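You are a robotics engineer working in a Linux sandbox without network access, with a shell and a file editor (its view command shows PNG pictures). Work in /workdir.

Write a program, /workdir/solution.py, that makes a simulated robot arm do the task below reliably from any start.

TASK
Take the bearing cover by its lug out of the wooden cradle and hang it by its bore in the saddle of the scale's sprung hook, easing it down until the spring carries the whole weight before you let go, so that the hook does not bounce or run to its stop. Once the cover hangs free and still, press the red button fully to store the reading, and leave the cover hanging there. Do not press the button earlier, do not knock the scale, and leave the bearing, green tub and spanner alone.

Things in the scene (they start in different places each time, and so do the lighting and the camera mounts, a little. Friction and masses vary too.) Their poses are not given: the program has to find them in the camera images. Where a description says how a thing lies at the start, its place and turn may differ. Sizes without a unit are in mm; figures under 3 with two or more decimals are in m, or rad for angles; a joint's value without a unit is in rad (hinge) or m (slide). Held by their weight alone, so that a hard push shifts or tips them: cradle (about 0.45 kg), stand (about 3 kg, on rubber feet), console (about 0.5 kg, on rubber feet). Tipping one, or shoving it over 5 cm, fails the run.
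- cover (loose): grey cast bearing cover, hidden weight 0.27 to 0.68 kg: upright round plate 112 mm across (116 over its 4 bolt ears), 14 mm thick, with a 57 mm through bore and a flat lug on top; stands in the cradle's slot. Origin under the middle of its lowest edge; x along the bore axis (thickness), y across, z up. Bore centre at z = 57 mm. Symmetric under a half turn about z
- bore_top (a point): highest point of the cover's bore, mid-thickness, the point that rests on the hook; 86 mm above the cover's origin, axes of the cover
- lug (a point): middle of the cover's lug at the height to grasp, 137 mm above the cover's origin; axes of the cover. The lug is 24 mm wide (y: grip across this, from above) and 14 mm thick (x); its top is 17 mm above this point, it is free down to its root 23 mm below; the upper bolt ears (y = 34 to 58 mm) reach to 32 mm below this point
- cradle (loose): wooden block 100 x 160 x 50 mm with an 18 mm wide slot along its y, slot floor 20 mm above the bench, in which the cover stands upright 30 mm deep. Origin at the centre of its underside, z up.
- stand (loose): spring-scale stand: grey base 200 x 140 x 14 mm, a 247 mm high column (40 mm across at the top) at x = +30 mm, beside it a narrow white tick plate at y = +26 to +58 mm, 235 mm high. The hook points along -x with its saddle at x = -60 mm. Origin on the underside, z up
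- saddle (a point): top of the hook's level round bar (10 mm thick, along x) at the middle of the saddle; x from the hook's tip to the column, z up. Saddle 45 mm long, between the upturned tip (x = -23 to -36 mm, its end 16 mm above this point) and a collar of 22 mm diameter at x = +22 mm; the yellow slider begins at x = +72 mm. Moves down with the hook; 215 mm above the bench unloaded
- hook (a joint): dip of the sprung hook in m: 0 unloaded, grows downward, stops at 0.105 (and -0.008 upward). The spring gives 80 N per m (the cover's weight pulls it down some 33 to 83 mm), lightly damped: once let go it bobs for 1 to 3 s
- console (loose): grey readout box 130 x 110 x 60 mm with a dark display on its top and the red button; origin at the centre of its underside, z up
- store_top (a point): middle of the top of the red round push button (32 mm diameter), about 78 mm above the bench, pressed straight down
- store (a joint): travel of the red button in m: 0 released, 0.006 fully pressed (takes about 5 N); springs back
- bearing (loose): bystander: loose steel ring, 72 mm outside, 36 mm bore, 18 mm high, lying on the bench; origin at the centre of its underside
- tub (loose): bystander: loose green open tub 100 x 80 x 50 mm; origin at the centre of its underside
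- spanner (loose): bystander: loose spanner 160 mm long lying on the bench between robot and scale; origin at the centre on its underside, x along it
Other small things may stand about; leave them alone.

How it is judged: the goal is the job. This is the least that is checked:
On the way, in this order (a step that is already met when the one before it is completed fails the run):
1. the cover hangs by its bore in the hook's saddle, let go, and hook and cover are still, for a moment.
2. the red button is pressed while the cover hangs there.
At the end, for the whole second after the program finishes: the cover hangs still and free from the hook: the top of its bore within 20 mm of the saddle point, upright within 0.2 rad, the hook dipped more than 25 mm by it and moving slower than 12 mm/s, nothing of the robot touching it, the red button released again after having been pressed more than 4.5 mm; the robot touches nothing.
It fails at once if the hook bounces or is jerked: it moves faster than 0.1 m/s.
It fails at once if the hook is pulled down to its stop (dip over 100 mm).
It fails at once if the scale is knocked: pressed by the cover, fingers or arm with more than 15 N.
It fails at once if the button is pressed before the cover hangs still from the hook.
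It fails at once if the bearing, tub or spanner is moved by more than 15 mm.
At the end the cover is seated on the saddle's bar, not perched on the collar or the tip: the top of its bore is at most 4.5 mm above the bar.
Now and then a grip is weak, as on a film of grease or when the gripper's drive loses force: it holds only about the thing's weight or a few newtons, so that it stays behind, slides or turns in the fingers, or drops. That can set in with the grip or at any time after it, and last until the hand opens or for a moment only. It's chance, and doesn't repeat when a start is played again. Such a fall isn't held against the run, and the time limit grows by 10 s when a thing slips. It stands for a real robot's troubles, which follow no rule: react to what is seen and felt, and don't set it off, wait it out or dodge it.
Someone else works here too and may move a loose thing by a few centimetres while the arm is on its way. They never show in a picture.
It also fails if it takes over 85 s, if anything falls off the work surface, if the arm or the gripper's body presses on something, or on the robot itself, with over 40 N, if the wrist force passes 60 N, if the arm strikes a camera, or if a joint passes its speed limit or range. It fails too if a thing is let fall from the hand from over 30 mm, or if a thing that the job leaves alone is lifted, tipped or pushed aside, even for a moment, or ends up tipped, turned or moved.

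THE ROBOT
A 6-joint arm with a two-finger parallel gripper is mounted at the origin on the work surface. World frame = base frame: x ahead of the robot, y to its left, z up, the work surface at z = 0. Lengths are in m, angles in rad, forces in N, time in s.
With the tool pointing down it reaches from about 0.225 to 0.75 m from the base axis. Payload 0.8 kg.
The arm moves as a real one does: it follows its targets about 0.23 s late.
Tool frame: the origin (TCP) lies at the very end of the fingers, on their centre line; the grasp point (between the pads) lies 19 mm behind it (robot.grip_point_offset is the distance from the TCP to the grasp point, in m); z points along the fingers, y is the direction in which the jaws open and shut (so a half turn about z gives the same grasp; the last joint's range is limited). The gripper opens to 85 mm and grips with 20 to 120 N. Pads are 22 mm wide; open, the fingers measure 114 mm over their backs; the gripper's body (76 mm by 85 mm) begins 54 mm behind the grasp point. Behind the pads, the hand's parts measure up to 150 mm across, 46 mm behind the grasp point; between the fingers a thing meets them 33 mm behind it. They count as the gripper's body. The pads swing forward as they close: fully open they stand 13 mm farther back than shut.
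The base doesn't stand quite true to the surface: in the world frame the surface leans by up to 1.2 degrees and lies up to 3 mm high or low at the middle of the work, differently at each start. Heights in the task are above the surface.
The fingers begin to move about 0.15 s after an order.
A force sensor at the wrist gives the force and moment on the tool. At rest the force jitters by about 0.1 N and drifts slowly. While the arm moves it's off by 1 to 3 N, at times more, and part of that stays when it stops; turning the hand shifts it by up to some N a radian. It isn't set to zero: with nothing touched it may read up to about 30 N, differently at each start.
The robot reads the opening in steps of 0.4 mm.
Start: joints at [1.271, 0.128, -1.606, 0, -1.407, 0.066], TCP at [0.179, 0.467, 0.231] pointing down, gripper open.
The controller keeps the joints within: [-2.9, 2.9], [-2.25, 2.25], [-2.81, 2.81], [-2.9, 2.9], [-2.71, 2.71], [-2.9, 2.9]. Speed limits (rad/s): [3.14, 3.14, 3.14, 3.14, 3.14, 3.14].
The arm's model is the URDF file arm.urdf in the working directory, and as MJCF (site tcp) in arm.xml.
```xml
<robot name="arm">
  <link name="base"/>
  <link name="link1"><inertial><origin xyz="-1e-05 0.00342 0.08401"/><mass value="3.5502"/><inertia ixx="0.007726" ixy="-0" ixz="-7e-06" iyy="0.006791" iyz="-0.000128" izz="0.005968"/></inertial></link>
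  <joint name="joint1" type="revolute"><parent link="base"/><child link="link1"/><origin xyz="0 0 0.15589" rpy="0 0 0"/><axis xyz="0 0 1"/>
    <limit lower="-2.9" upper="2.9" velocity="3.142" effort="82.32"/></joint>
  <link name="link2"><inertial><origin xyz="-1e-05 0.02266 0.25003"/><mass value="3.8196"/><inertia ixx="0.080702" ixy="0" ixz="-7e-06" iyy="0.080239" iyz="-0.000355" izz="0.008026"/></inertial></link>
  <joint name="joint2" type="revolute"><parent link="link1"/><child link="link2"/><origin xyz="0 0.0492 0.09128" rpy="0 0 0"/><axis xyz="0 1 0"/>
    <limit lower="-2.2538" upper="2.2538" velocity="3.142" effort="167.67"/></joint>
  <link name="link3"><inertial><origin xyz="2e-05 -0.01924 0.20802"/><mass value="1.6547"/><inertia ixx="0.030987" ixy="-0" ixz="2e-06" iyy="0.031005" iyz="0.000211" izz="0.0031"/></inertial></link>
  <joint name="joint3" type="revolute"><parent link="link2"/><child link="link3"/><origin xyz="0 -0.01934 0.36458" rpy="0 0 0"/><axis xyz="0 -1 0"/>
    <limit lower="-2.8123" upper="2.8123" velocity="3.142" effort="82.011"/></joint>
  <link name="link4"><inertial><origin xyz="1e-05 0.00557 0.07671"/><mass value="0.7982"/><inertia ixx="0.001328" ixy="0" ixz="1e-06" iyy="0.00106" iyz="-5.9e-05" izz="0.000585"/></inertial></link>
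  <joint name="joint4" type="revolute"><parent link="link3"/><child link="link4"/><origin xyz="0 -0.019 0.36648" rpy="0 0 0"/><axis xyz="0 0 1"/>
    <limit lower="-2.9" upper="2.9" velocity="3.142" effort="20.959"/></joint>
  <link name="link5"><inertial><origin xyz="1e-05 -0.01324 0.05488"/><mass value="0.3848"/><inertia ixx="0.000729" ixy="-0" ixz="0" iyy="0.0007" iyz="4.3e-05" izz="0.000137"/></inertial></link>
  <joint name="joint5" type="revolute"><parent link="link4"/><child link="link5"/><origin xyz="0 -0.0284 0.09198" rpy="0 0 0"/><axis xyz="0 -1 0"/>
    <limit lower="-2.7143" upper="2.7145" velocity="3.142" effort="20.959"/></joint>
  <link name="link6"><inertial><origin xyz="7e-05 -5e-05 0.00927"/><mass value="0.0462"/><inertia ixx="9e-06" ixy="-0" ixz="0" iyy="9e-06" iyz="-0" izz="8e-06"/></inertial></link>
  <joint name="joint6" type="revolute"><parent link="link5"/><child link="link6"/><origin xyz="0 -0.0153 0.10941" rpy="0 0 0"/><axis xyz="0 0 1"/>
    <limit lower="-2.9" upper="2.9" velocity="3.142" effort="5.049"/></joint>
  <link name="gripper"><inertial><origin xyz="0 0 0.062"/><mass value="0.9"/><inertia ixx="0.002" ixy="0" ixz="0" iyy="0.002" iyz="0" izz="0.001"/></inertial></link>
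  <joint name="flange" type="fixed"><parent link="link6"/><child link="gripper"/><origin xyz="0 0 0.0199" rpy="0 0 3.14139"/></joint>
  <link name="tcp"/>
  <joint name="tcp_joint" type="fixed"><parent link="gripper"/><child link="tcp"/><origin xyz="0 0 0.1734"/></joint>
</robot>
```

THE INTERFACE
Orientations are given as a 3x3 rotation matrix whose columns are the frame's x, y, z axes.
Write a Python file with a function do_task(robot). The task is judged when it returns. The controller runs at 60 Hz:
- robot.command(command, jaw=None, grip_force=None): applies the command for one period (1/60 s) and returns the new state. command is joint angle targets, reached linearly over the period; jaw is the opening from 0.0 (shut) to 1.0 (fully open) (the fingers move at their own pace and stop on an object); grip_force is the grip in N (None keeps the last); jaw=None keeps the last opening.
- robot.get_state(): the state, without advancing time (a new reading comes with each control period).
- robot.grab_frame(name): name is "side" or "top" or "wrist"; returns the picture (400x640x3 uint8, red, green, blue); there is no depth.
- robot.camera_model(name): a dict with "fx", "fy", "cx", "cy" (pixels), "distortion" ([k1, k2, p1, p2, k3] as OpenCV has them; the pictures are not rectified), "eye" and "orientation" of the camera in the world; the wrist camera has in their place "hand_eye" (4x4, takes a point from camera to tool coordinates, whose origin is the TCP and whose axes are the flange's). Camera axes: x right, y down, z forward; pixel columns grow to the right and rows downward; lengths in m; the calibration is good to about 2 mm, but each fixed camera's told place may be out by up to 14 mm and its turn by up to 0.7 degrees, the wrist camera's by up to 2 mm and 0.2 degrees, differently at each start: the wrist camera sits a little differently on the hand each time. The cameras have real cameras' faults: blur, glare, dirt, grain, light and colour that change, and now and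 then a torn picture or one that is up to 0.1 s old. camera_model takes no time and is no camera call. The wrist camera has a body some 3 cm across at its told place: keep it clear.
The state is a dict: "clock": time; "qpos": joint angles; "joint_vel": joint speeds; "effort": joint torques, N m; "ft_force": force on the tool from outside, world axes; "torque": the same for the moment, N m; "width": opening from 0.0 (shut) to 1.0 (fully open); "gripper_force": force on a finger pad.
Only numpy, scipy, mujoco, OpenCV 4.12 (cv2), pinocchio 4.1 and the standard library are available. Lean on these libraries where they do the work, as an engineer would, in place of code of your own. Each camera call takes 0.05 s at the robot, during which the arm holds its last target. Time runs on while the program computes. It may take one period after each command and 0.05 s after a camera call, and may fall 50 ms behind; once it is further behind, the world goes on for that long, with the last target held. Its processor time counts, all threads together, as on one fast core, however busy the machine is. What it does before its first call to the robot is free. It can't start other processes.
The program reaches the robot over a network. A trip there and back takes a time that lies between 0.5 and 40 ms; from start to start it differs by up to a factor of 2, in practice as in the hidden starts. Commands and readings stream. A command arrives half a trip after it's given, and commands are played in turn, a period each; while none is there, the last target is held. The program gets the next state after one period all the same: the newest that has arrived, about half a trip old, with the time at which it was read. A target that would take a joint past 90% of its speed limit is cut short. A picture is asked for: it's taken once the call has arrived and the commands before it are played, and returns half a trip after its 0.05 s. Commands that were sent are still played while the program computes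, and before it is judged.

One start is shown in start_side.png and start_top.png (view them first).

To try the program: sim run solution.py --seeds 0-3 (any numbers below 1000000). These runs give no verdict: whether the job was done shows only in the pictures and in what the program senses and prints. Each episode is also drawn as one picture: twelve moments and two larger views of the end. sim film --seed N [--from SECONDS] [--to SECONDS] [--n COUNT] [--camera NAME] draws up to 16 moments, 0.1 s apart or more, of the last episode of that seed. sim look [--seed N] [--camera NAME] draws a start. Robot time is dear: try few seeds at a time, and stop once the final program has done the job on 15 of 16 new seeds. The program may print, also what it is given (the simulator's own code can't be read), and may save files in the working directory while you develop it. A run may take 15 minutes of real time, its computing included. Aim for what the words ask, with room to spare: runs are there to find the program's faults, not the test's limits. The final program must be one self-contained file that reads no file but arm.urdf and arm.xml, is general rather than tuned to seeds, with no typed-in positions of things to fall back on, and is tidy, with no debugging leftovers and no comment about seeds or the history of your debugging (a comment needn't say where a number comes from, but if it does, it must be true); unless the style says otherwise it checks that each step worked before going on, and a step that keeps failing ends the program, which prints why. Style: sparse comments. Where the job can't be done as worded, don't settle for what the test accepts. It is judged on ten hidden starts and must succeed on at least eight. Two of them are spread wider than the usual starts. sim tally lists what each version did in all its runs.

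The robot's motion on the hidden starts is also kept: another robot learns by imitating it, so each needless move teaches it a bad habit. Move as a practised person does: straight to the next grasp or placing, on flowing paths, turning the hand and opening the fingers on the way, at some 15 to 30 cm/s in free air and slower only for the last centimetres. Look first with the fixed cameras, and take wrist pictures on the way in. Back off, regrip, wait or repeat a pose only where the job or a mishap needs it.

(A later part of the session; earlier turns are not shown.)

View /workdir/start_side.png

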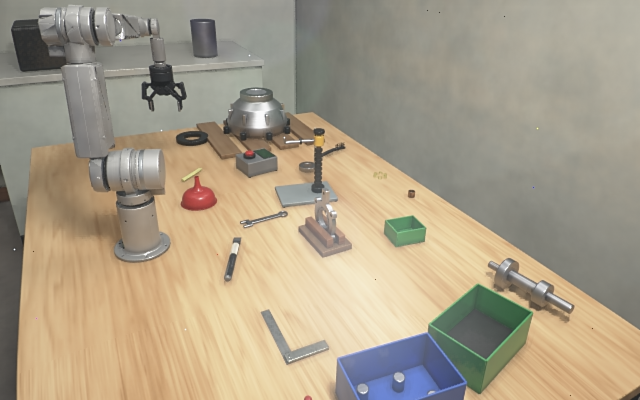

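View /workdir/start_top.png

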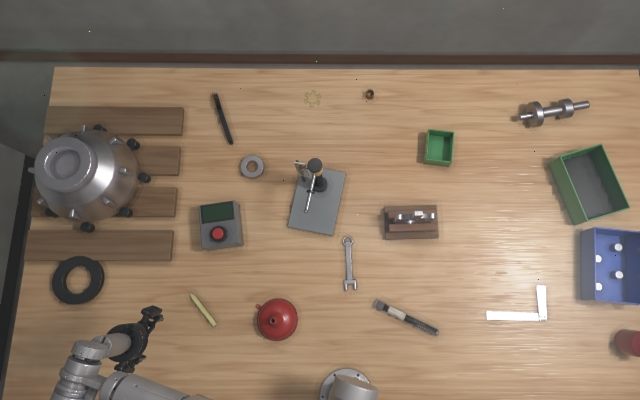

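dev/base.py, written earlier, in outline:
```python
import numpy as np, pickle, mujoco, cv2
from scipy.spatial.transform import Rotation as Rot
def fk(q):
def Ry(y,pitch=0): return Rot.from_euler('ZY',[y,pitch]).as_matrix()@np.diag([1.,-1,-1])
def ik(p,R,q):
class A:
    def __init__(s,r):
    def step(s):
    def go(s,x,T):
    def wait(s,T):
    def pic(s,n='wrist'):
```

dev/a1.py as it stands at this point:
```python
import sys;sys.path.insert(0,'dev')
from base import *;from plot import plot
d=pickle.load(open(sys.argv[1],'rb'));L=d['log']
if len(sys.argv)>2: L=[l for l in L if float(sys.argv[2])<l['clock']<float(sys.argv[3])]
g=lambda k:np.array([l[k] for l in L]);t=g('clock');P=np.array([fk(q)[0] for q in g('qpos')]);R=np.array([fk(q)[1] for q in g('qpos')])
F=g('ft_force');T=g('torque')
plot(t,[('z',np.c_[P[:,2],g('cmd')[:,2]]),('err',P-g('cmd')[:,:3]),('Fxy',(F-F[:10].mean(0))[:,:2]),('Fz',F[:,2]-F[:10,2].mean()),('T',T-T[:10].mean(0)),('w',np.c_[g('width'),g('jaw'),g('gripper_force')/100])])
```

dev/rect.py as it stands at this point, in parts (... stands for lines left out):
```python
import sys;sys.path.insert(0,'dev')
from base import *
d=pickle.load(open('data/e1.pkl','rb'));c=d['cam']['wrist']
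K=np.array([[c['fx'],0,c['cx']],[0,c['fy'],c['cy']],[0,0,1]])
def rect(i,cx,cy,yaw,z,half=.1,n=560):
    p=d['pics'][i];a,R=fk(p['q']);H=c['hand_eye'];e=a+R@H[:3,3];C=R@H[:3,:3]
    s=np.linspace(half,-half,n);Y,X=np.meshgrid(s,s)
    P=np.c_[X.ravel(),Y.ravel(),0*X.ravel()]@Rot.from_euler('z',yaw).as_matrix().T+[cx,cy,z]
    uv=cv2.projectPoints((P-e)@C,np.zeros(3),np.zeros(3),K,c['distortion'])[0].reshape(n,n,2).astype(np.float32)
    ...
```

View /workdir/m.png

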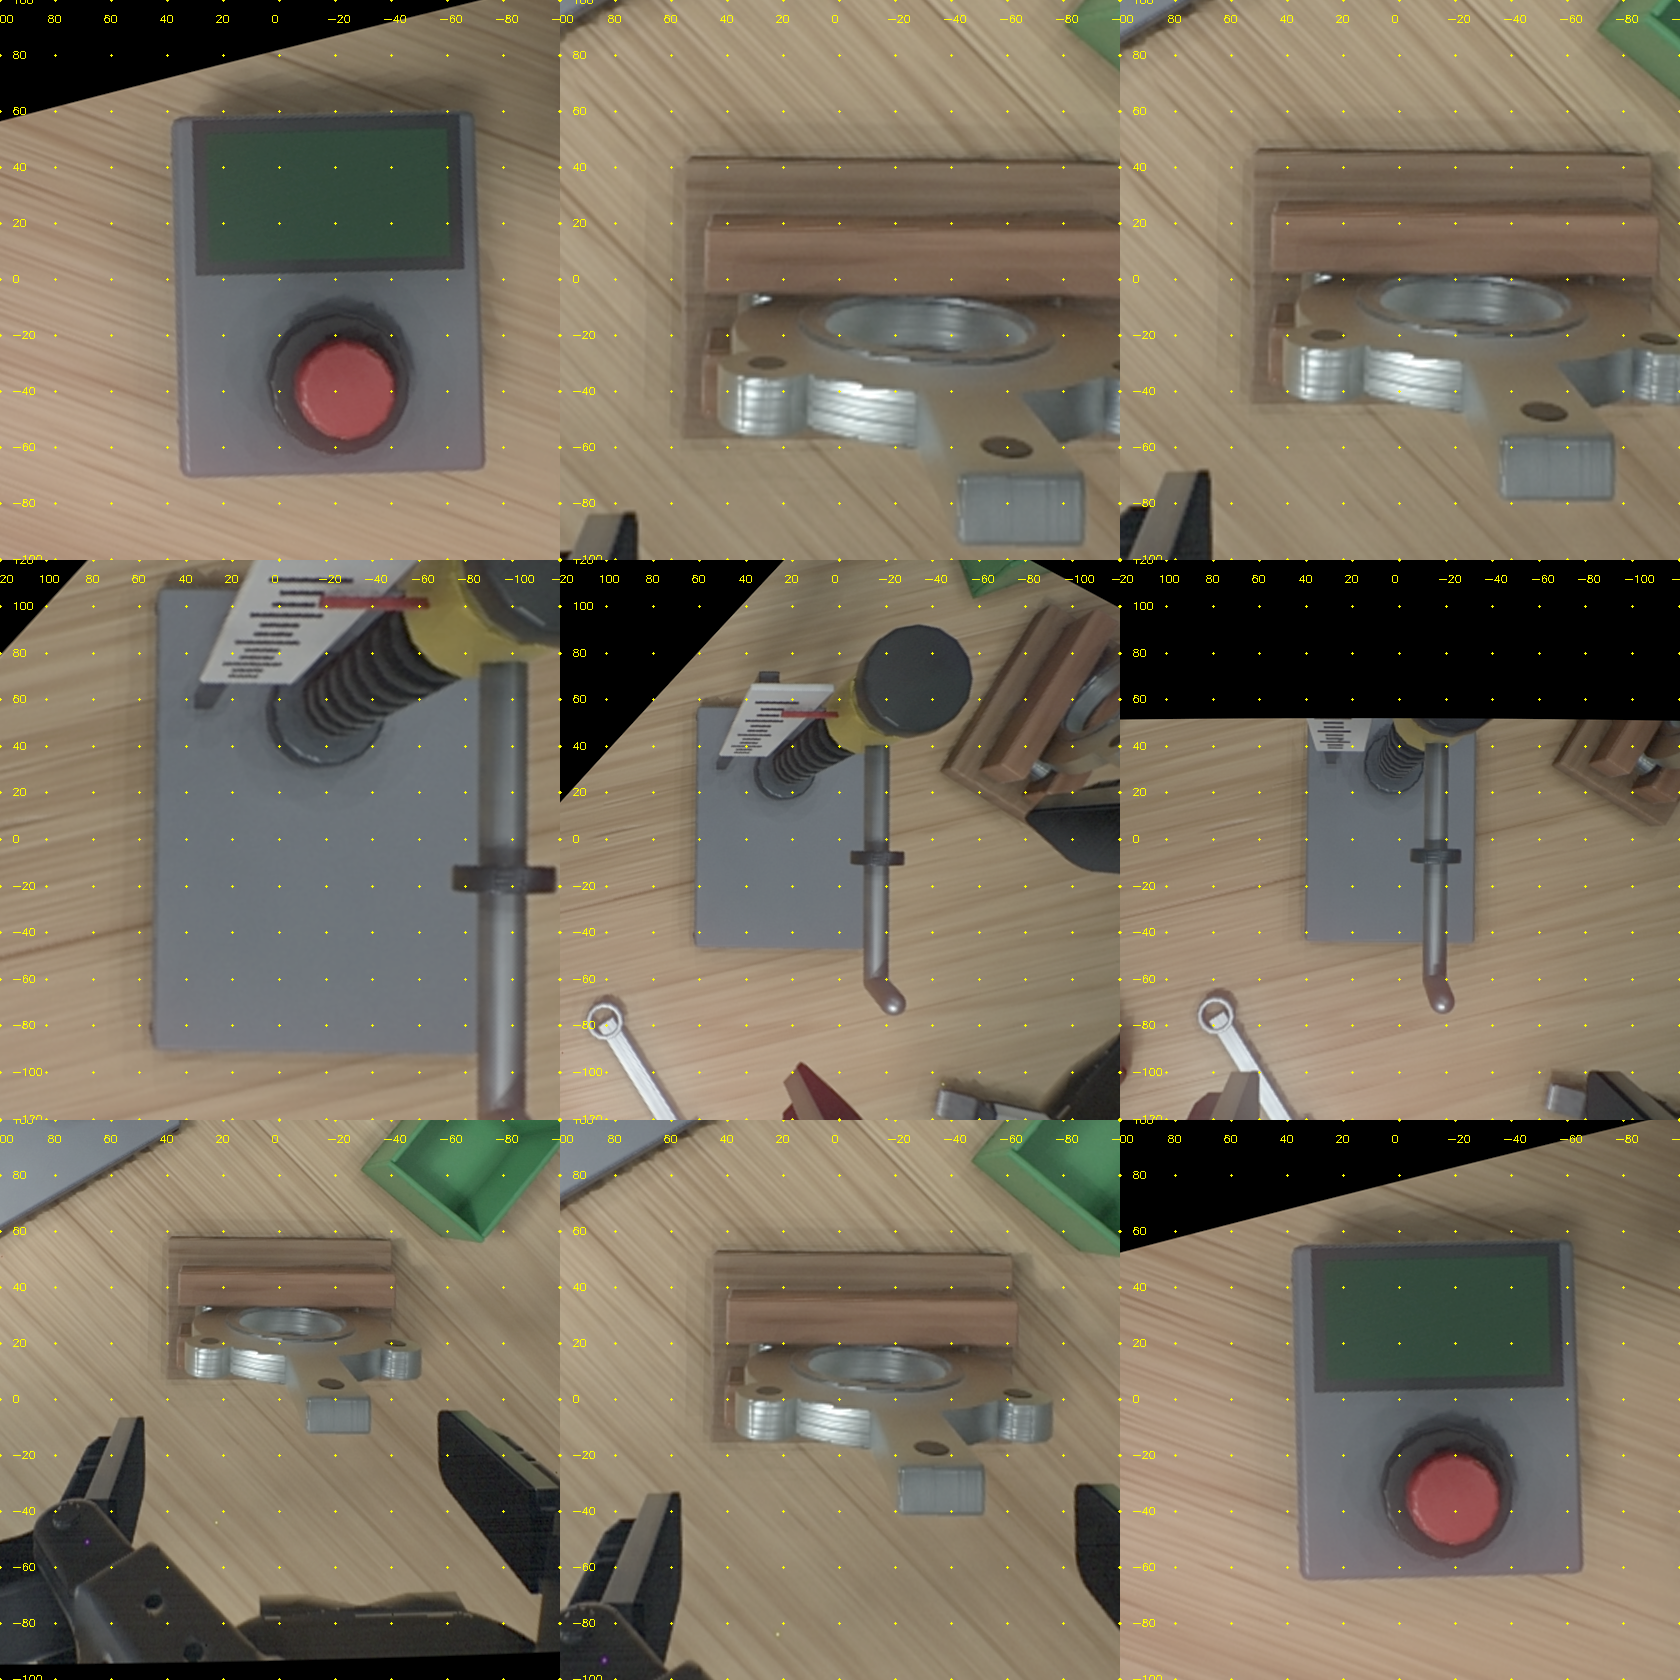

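```bash
cd /workdir; cat > dev/vis.py <<'E'
from collections import namedtuple

import cv2
import mujoco
import numpy as np
from scipy.spatial.transform import Rotation

cv2.setNumThreads(1)
X, Y, Z = np.eye(3)


def frame(position=(0, 0, 0), yaw=0.0):
    c, s = np.cos(yaw), np.sin(yaw)
    T = np.eye(4)
    T[:2, :2] = [[c, -s], [s, c]]
    T[:3, 3] = position
    return T


def apply(T, points):
    return np.asarray(points) @ T[:3, :3].T + T[:3, 3]


def yaw_of(T):
    return np.arctan2(T[1, 0], T[0, 0])


def unit(v):
    return v / (np.linalg.norm(v, axis=-1, keepdims=True) + 1e-12)


# ---------------------------------------------------------------- shapes

class Shape:
    """Edge samples of a part, and the solids that can hide them. Built in mm."""

    def __init__(self):
        self.rows, self.geoms = [], []

    def line(self, a, b, radius=0, step=6):
        a, b = np.array(a, float), np.array(b, float)
        n = max(2, round(np.linalg.norm(b - a) / step))
        self.rows += [np.r_[a + (b - a) * (i + 0.5) / n, unit(b - a), radius] for i in range(n)]

    def arc(self, centre, radius, u, v, start=0, stop=360, step=4):
        n = max(3, round(np.radians(stop - start) * radius / step))
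        for a in np.radians(start + (stop - start) * (np.arange(n) + 0.5) / n):
            c, s = np.cos(a), np.sin(a)
            self.rows.append(np.r_[centre + radius * (c * u + s * v), c * v - s * u, 0])

    def rectangle(self, x0, x1, y0, y1, z, step=6):
        corners = [(x0, y0, z), (x1, y0, z), (x1, y1, z), (x0, y1, z)]
        for i in range(4):
            self.line(corners[i - 1], corners[i], step=step)

    def box(self, x0, x1, y0, y1, z0, z1):
        lo, hi = np.array([x0, y0, z0]) / 1e3, np.array([x1, y1, z1]) / 1e3
        self.geoms.append('<geom type="box" pos="%f %f %f" size="%f %f %f"/>' % (*(lo + hi) / 2, *(hi - lo) / 2))

    def cylinder(self, a, b, radius, step=None):
        self.geoms.append('<geom type="cylinder" fromto="%f %f %f %f %f %f" size="%f"/>'
                          % tuple(np.r_[a, b, radius] / 1e3))
        if step:
            self.line(a, b, radius, step)
            self.line(a, b, -radius, step)

    def add(self, other, shift):
        self.rows += [row + np.r_[shift, 0, 0, 0, 0] for row in other.rows]
        self.geoms.append('<body pos="%f %f %f">%s</body>' % (*np.divide(shift, 1e3), "".join(other.geoms)))

    def build(self):
        rows = np.array(self.rows)
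        self.points, self.tangents, self.radii = rows[:, :3] / 1e3, rows[:, 3:6], rows[:, 6:] / 1e3
        self.model = mujoco.MjModel.from_xml_string(
            "<mujoco><worldbody>%s</worldbody></mujoco>" % "".join(self.geoms))
        self.data = mujoco.MjData(self.model)
        mujoco.mj_kinematics(self.model, self.data)
        return self

    def edges(self, pose, eye):
        """Points and directions, in the part's frame, of the edges that can be seen from eye."""
        eye = apply(np.linalg.inv(pose), eye)
        points = self.points + self.radii * unit(np.cross(self.tangents, self.points - eye))
        reach = np.linalg.norm(points - eye, axis=1)
        hit, distance = np.zeros(len(points), np.int32), np.zeros(len(points))
        mujoco.mj_multiRay(self.model, self.data, eye, unit(points - eye).ravel(), None, 1, -1,
                           hit, distance, None, len(points), 10.0)
        seen = (hit < 0) | (distance > reach - 0.0015)
        return points[seen], self.tangents[seen]


def cover_shape():
    s = Shape()
    s.box(-7, 7, -12, 12, 110, 154)
    s.cylinder((-7, 0, 57), (7, 0, 57), 56)
    s.rectangle(-7, 7, -12, 12, 154, step=2)
    for side in (-1, 1):
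        s.cylinder((-7, 46 * side, 93), (7, 46 * side, 93), 12, step=3)
        s.cylinder((-7, 46 * side, 21), (7, 46 * side, 21), 12)
        for x in (-7, 7):
            s.line((x, 12 * side, 114), (x, 12 * side, 154), step=5)
            s.arc((x, 0, 57), 56, side * Y, Z, 52, 76)
            s.arc((x, 0, 57), 56, side * Y, Z, -24, 24, step=6)
            s.arc((x, 46 * side, 93), 12, side * Y, Z, -50, 125)
        s.arc((7 * side, 0, 57), 29, Y, Z, step=5)
    return s.build()


def cradle_shape(cover=None):
    s = Shape()
    s.box(-50, 50, -80, 80, 0, 20)
    s.rectangle(-50, 50, -80, 80, 20)
    for x0, x1 in ((-33, -9), (9, 33)):
        s.box(x0, x1, -70, 70, 20, 50)
        s.rectangle(x0, x1, -70, 70, 50, step=8)
    if cover:
        s.add(cover, (0, 0, 20))
    return s.build()


def stand_shape():
    """Origin under the middle of the saddle."""
    s = Shape()
    s.box(-55, 145, -70, 70, 0, 14)
    s.rectangle(-55, 145, -70, 70, 14)
    s.cylinder((90, 0, 14), (90, 0, 240), 14)
    s.cylinder((90, 0, 239), (90, 0, 247), 20)
    s.arc((90, 0, 247), 20, X, Y)
    s.box(89, 91, 26, 58, 100, 235)
    s.cylinder((-23, 0, 210), (21, 0, 210), 5, step=2)
    s.cylinder((30, 0, 210), (70, 0, 210), 5, step=3)
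    s.cylinder((-34, 0, 223), (-25, 0, 212), 5, step=3)
    s.arc((-36, 0, 226), 5, X, Y, 100, 260, step=2)
    s.cylinder((22.5, 0, 210), (28.5, 0, 210), 11, step=2)
    for x in (22.5, 28.5):
        s.arc((x, 0, 210), 11, Y, Z, 0, 180, step=3)
    return s.build()


def console_shape():
    """Origin under the middle of the button."""
    s = Shape()
    s.box(-35, 95, -55, 55, 0, 60)
    s.rectangle(-35, 95, -55, 55, 60)
    s.rectangle(38, 94, -49, 49, 61)
    s.cylinder((0, 0, 60), (0, 0, 68), 24)
    s.arc((0, 0, 68), 24, X, Y)
    s.cylinder((0, 0, 68), (0, 0, 78), 16)
    s.arc((0, 0, 78), 16, X, Y, step=2)
    return s.build()


COVER = cover_shape()
CRADLE = cradle_shape(COVER)
STAND = stand_shape()
CONSOLE = console_shape()


# ---------------------------------------------------------------- vision

Match = namedtuple("Match", "pose quality")
LOG = np.log(np.arange(256) + 12.0).astype(np.float32)


class View:
    """An undistorted picture in log brightness, with the camera's pose."""

    def __init__(self, picture, K, pose, floor=None):
        self.picture, self.K, self.pose, self.eye = picture, K, pose, pose[:3, 3]
        self.image = cv2.GaussianBlur(cv2.LUT(picture, LOG), (0, 0), 0.7)
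        self.floor = floor or picture.shape[0] - 3

    def project(self, points):
        p = (points - self.eye) @ self.pose[:3, :3] @ self.K.T
        return p[..., :2] / np.maximum(p[..., 2:], 1e-3)

    def outline(self, shape, pose):
        """Visible edge points in the world, with their pixels and the normals there."""
        points, tangents = shape.edges(pose, self.eye)
        points, tangents = apply(pose, points), tangents @ pose[:3, :3].T
        uv = self.project(points)
        normals = unit(self.project(points + 1e-4 * tangents) - uv)[:, ::-1] * (1, -1)
        keep = (uv > 3).all(1) & (uv < (self.image.shape[1] - 3, self.floor)).all(1)
        return points[keep], uv[keep], normals[keep]

    def contrast(self, uv, normals, reach):
        """Edge strength along each normal, in pixel steps from -reach to reach."""
        steps = np.arange(-reach - 1, reach + 2)[None, :, None] * normals[:, None]
        along = normals[:, None, ::-1] * (1, -1)
        profile = sum(cv2.remap(self.image, (uv[:, None] + steps + k * along).astype(np.float32), None,
                                cv2.INTER_LINEAR, borderMode=cv2.BORDER_REPLICATE) for k in (-1.5, 0, 1.5))
        return np.linalg.norm(profile[:, 2:] - profile[:, :-2], axis=2) / 3


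def search(view, shape, centre, span, yaws, cell, count=4):
    """Best upright poses within span of centre, by oriented-edge matching on level planes."""
    nx, ny = (2 * np.round(np.divide(span, cell)) + 1).astype(int)
    pad, bins = int(0.165 / cell), 12
    corner = centre[:2] - cell * (np.array([nx, ny]) // 2)
    level = np.abs(shape.tangents[:, 2]) < 0.01
    heights, counts = np.unique(shape.points[level, 2].round(3), return_counts=True)
    heights = heights[counts >= 20]
    fields = []
    for h in heights:
        origin = np.r_[corner - pad * cell, centre[2] + h] - view.eye
        H = view.K @ view.pose[:3, :3].T @ np.c_[cell * Y, cell * X, origin]
        blur = 0.4 * cell * view.K[0, 0] / (view.eye[2] - centre[2] - h)
        image = cv2.blur(view.image[:view.floor], (int(2.5 * blur + 1),) * 2) if blur > 0.6 else view.image
        plane = cv2.warpPerspective(image, H, (ny + 2 * pad, nx + 2 * pad), borderMode=cv2.BORDER_REPLICATE,
                                    flags=cv2.INTER_LINEAR | cv2.WARP_INVERSE_MAP)
        gx, gy = cv2.Sobel(plane, -1, 0, 1, scale=0.25), cv2.Sobel(plane, -1, 1, 0, scale=0.25)
        total = np.ones((1, 3), np.float32)
        xx, yy, xy = (cv2.transform(a, total) for a in (gx * gx, gy * gy, gx * gy))
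        energy = xx + yy + 0.03 ** 1.0
        fields.append(((xx - yy) / energy, 2 * xy / energy))
    angles = np.arange(bins) * 2 * np.pi / bins
    table = np.array([[cv2.convertScaleAbs(np.maximum(c * np.float32(np.cos(a)) + s * np.float32(np.sin(a)), 0) ** 2,
                                           alpha=255) for a in angles] for c, s in fields])
    windows = np.lib.stride_tricks.sliding_window_view(table, (nx, ny), axis=(2, 3))
    best, best_yaw = np.zeros((nx, ny), np.float32), np.zeros((nx, ny))
    for yaw in yaws:
        pose = frame(centre, yaw)
        points, tangents = shape.edges(pose, view.eye)
        layer = np.abs(points[:, 2:] - heights).argmin(1)
        keep = np.abs(points[:, 2] - heights[layer]) < 0.006
        points, tangents = points[keep] @ pose[:3, :3].T, tangents[keep] @ pose[:3, :3].T
        i, j = (np.round(points[:, :2] / cell).astype(int) + pad).T
        k = np.round((np.arctan2(tangents[:, 1], tangents[:, 0]) / np.pi + 0.5) * bins).astype(int) % bins
        score = windows[layer[keep], k, i, j].sum(0, dtype=np.uint16).astype(np.float32) / len(i)
        best_yaw[score > best] = yaw
        best = np.maximum(best, score)
    poses = []
    for _ in range(count):
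        i, j = np.unravel_index(best.argmax(), best.shape)
        poses.append((frame(np.r_[corner + cell * np.array([i, j]), centre[2]], best_yaw[i, j]),best[i,j]))
        cv2.circle(best, (int(j), int(i)), int(0.015 / cell), 0, -1)
    return poses


def fit(view, shape, pose, sigma, reaches=(6, 4, 2, 2)):
    """Refine a pose on the picture's edges; sigma is the prior on its shift and turn, in its own axes."""
    total = np.zeros(6)
    prior = np.diag(1 / np.square(sigma))
    for reach in reaches:
        points, uv, normals = view.outline(shape, pose)
        if len(points) < 25:
            return Match(pose, 0.0)
        strength = view.contrast(uv, normals, reach + 1)
        left, middle, right = strength[:, :-2], strength[:, 1:-1], strength[:, 2:]
        offsets = np.arange(-reach, reach + 1)
        merit = ((middle >= left) & (middle > right)) * middle ** 2 / (middle ** 2 + 0.12 ** 2)
        pick = np.arange(len(uv)), (merit * np.exp(-0.7 * (offsets / reach) ** 2)).argmax(1)
        curve = np.minimum(left[pick] - 2 * middle[pick] + right[pick], -1e-6)
        miss = offsets[pick[1]] + np.clip(0.5 * (left[pick] - right[pick]) / curve, -0.5, 0.5)
        axes = pose[:3, :3].T
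        moves = np.concatenate([np.broadcast_to(axes[:, None], (3, len(uv), 3)),
                                np.cross(axes[:, None], points - pose[:3, 3])])
        J = ((view.project(points + 1e-5 * moves) - uv) * normals).sum(2).T / 1e-5
        step = np.zeros(6)
        for _ in range(5):
            weight = merit[pick] / (1 + ((miss - J @ step) / (0.35 * reach)) ** 2) ** 2
            step = np.linalg.solve(J.T * weight @ J / 4 + prior, J.T * weight @ miss / 4 - prior @ total)
        total += step
        change = frame(step[:3])
        change[:3, :3] = Rotation.from_rotvec(step[3:]).as_matrix()
        pose = pose @ change
    return Match(pose, float(np.mean(merit[pick] * np.exp(-0.5 * ((miss - J @ step) / 0.8) ** 2))))
E
cat > dev/ov.py <<'E'
import cv2,numpy as np
def mkview(V,img,c,tool=None,floor=None):
    K=np.array([[c['fx'],0,c['cx']],[0,c['fy'],c['cy']],[0,0,1]])
    if tool is None:
        T=np.eye(4);T[:3,:3]=c['orientation'];T[:3,3]=c['eye']
    else: T=tool@c['hand_eye']
    return V.View(cv2.undistort(img,K,c['distortion']),K,T,floor)
def overlay(v,items,s=3,crop=None,size=None):
    im=v.picture[:,:,::-1];im=(255*(im/np.percentile(im,99.5)).clip(0,1)**.8).astype(np.uint8)
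    im=cv2.resize(im,None,fx=s,fy=s,interpolation=cv2.INTER_CUBIC);A=[]
    for sh,p in items:
        uv=v.outline(sh,p)[1];A.append(uv)
        for u in (uv+.5)*s-.5: cv2.circle(im,tuple(np.round(u*16).astype(int)),16 if s>1.5 else 6,(0,255,0),-1,cv2.LINE_AA,4)
    if size:
        c=np.vstack(A);c=(c.min(0)+c.max(0))/2*s if len(c) else np.array([320,200.])*s
        im=cv2.getRectSubPix(im,size,tuple(np.round(c)))
    return im
def grid(A,n,f='m.png'):
    A=A+[A[0]*0]*(-len(A)%n);cv2.imwrite(f,np.vstack([np.hstack(A[i:i+n]) for i in range(0,len(A),n)]))
E
cat > dev/t1.py <<'E'
import sys,time;sys.path.insert(0,'dev')
from base import *;import vis as V;from ov import *
np.set_printoptions(precision=4,suppress=True)
d=pickle.load(open('data/e1.pkl','rb'));A=[]
for i,sh,c,y in[(2,V.CONSOLE,(.357,.34,0),.35),(4,V.STAND,(.46,.02,0),-.23),(5,V.STAND,(.46,.02,0),-.23),(3,V.STAND,(.46,.02,0),-.23),(6,V.CRADLE,(.53,-.22,0),.8),(7,V.CRADLE,(.53,-.22,0),.8)]:
    p=d['pics'][i];a,R=fk(p['q']);T=np.eye(4);T[:3,:3]=R;T[:3,3]=a
    v=mkview(V,p['img'],d['cam']['wrist'],T,300);t=time.process_time()
    C=V.search(v,sh,np.array(c),(.06,.06),y+np.arange(-4,5)*.07,.004,2);t1=time.process_time()
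    m=V.fit(v,sh,C[0][0],[.02,.02,.01,.015,.015,.1]);print([c[1] for c in C],m.pose[:3,3],Rot.from_matrix(m.pose[:3,:3]).as_euler('xyz'),m.quality,t1-t,time.process_time()-t1)
    A.append(overlay(v,[(sh,m.pose)],3,size=(800,660)))
grid(A,2)
E
python dev/t1.py
```

View /workdir/m.png

```text
[np.float32(177.9954), np.float32(109.95872)] [ 0.358   0.3205 -0.002 ] [0.0011 0.0036 0.3772] 0.6069358806089282 0.011654111000000134 0.005805990999999899
[np.float32(85.52217), np.float32(70.24631)] [0.4627 0.0046 0.0025] [-0.0056  0.013  -0.2427] 0.6939029160219212 0.010612843000000094 0.003956851999999955
[np.float32(117.06111), np.float32(76.299515)] [ 0.4605  0.0033 -0.0004] [-0.0088  0.0155 -0.24  ] 0.6808532605069765 0.008868702000000006 0.004683164999999878
[np.float32(77.43062), np.float32(76.50718)] [ 0.5234 -0.0095 -0.0052] [ 0.0033 -0.     -0.231 ] 0.36532944110484 0.009731665000000111 0.0036582190000000736
[np.float32(97.71564), np.float32(80.02857)] [ 0.5422 -0.2414 -0.0073] [-0.0047 -0.0102  0.7933] 0.4840956760877586 0.009166387999999914 0.004567682000000017
[np.float32(99.47222), np.float32(80.361115)] [ 0.5399 -0.238   0.0002] [0.0052 0.0039 0.7894] 0.41660637167623316 0.010735194000000003 0.004486670999999998
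```

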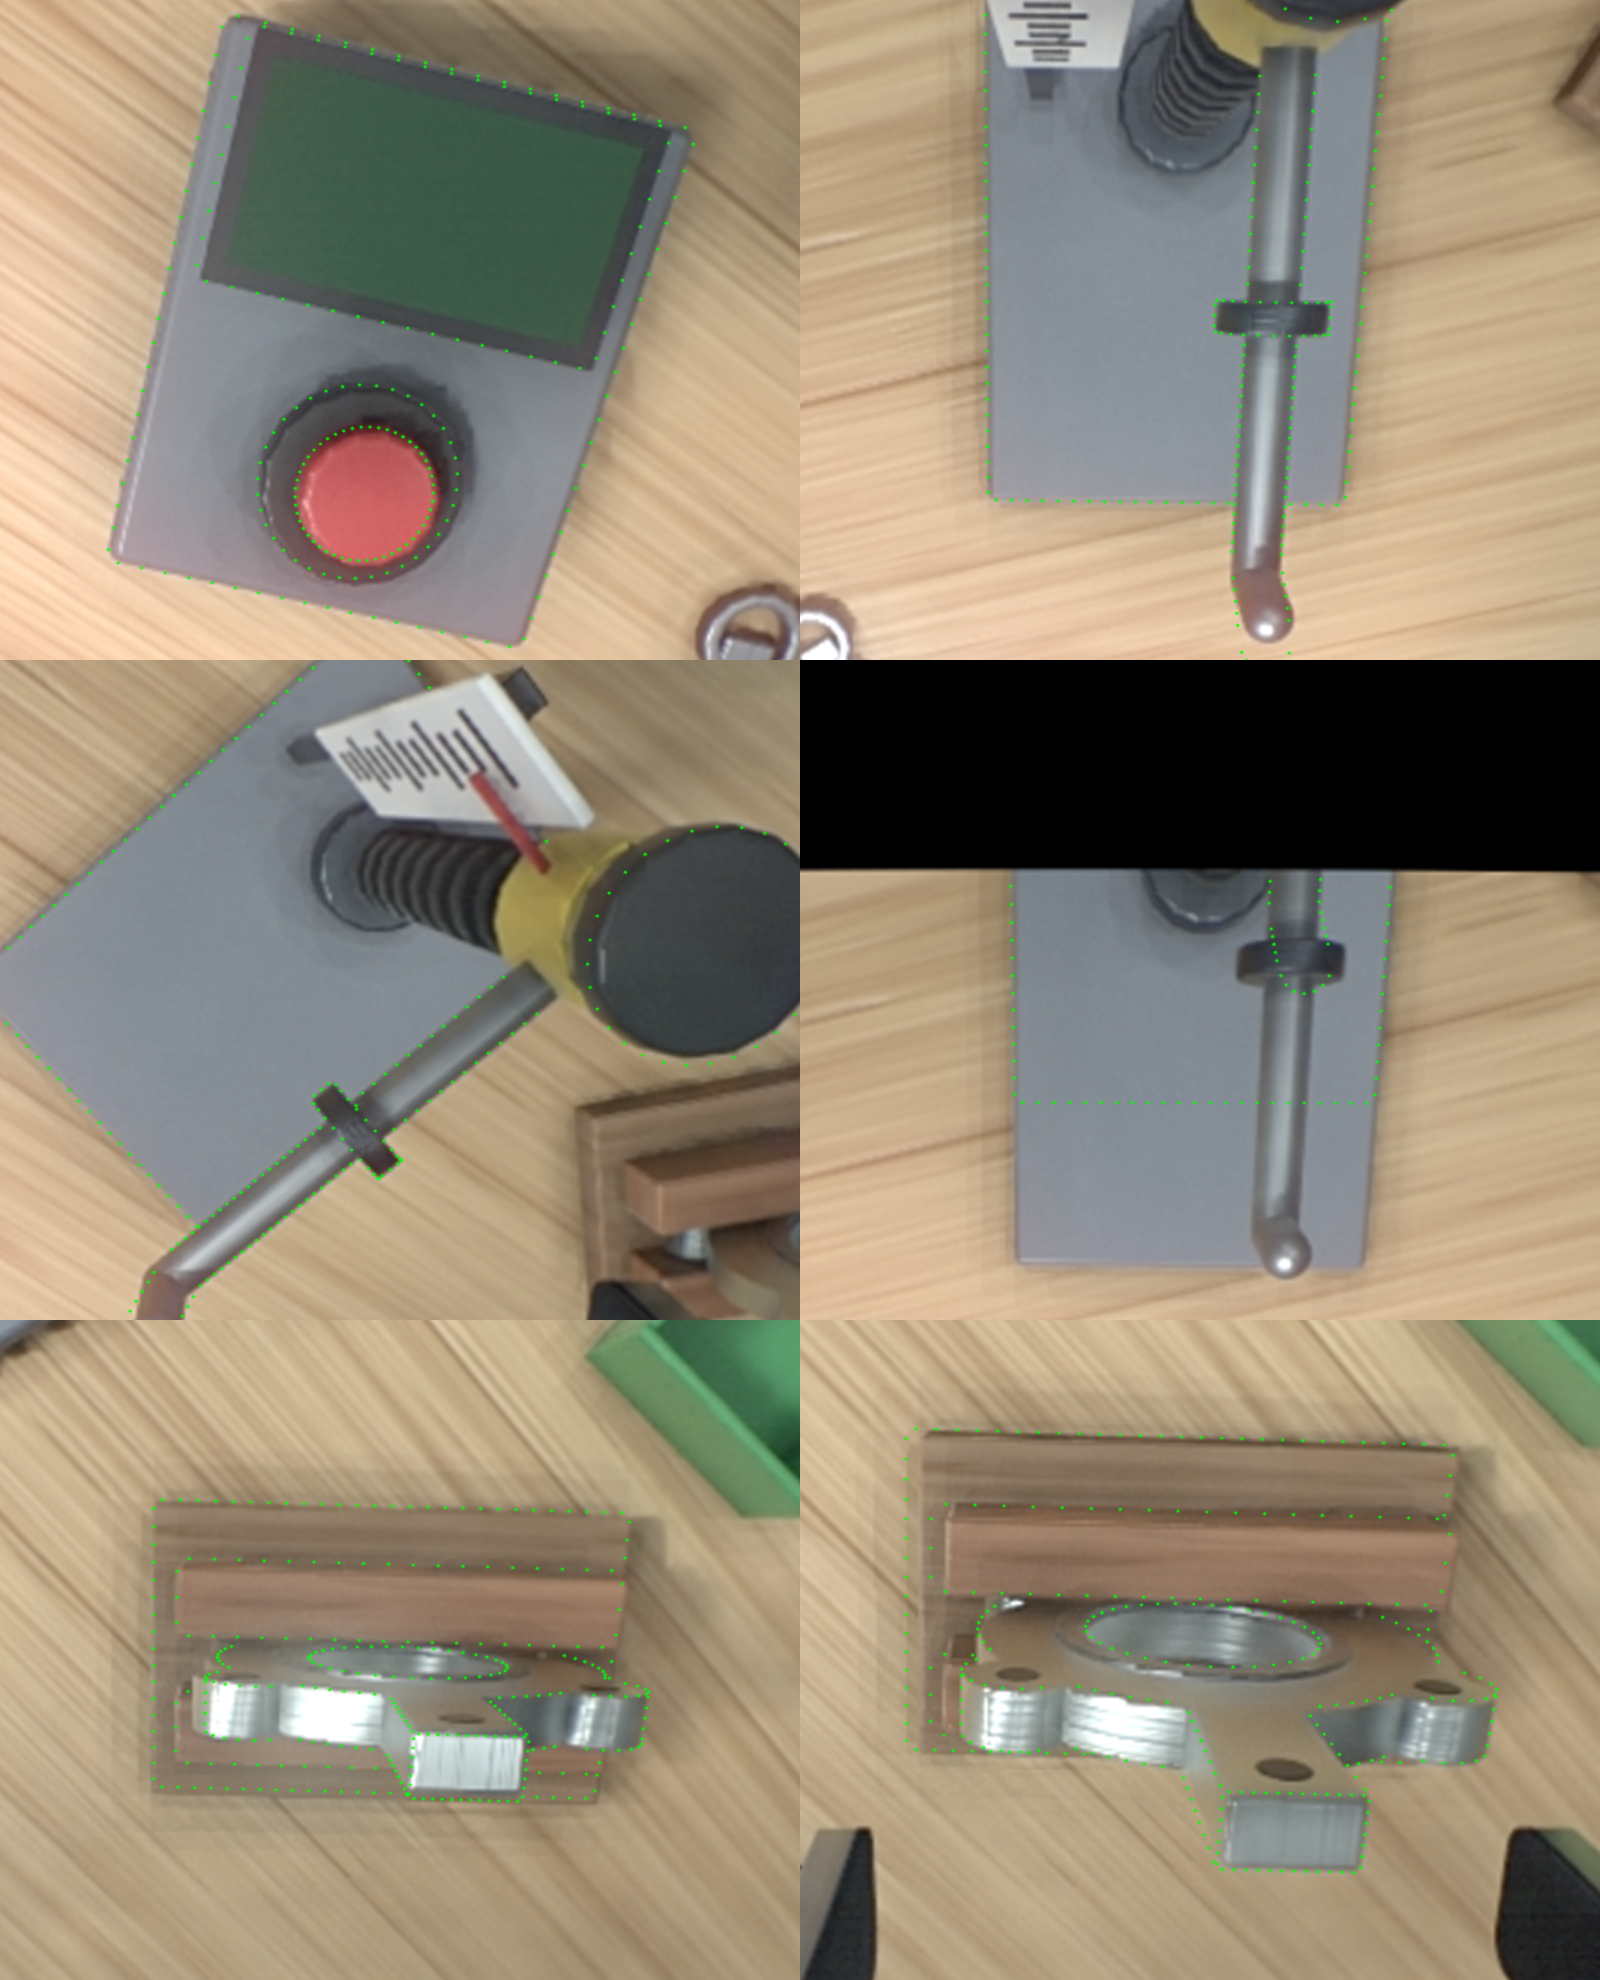

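```bash
cd /workdir; cat dev/base.py > dev/e2.py; cat >> dev/e2.py <<'E'
def do_task(robot):
    a=A(robot);a.wait(.2)
    y=.79;u=np.array([np.cos(y),np.sin(y),0,0]);c=np.array([.5405,-.2395,0,y]);z=np.array([0,0,1.,0])
    a.go([.42,.0,.32,.8],1.8)
    for x,T in[(c+.06*u+.23*z,1.8),(c+.04*u+.2*z,.7),(c+.2*z,.7),(c+.17*z,.6),(c+.138*z,.8)]:
        a.go(x,T);a.wait(.6);a.pic();a.jaw=.7
    a.wait(.3);a.jaw=0;a.gf=80;a.wait(1.2);a.pic()
    a.go(c+.15*z,.5);a.wait(1);a.pic();a.go(c+.28*z,1);a.wait(.8);a.pic()
    y=-.241;u=np.array([np.cos(y),np.sin(y),0,0]);s=np.array([.4615,.004,0,y])
    a.go(s-.08*u+.279*z+[0,-.1,0,.3],1.5);a.go(s-.08*u+.279*z,1);a.wait(.8);a.pic();a.pic('top');a.pic('side')
    a.go(s-.04*u+.279*z,.8);a.wait(.6);a.pic();a.go(s+.279*z,.8);a.wait(.6);a.pic()
    for h in(.245,.225,.205):
        a.go(s+h*z,1.2);a.wait(.8);a.pic()
    a.save('data/e2.pkl')
E
sim run dev/e2.py --seeds 1; python dev/a1.py data/e2.pkl; python -c "
import pickle,cv2,numpy as np
d=pickle.load(open('data/e2.pkl','rb'))
a=[(255*(p['img'][:,80:600,::-1]/255)**.75).astype('uint8') for p in d['pics']]
cv2.imwrite('m2.png',np.vstack([np.hstack(a[i:i+4]) for i in (0,4,8,12)]))"
```

View /workdir/m.png

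View /workdir/m2.png

```text
seed 1: ran (28.85 s)
  peaks (forces smoothed over 0.04 s; joint_speed as a share of its limit): {'wrist_N': 7.42, 'joint_speed': 0.43}
seed 1 drawn, picture: /workdir/pics/film_22_1.png
1 run
```

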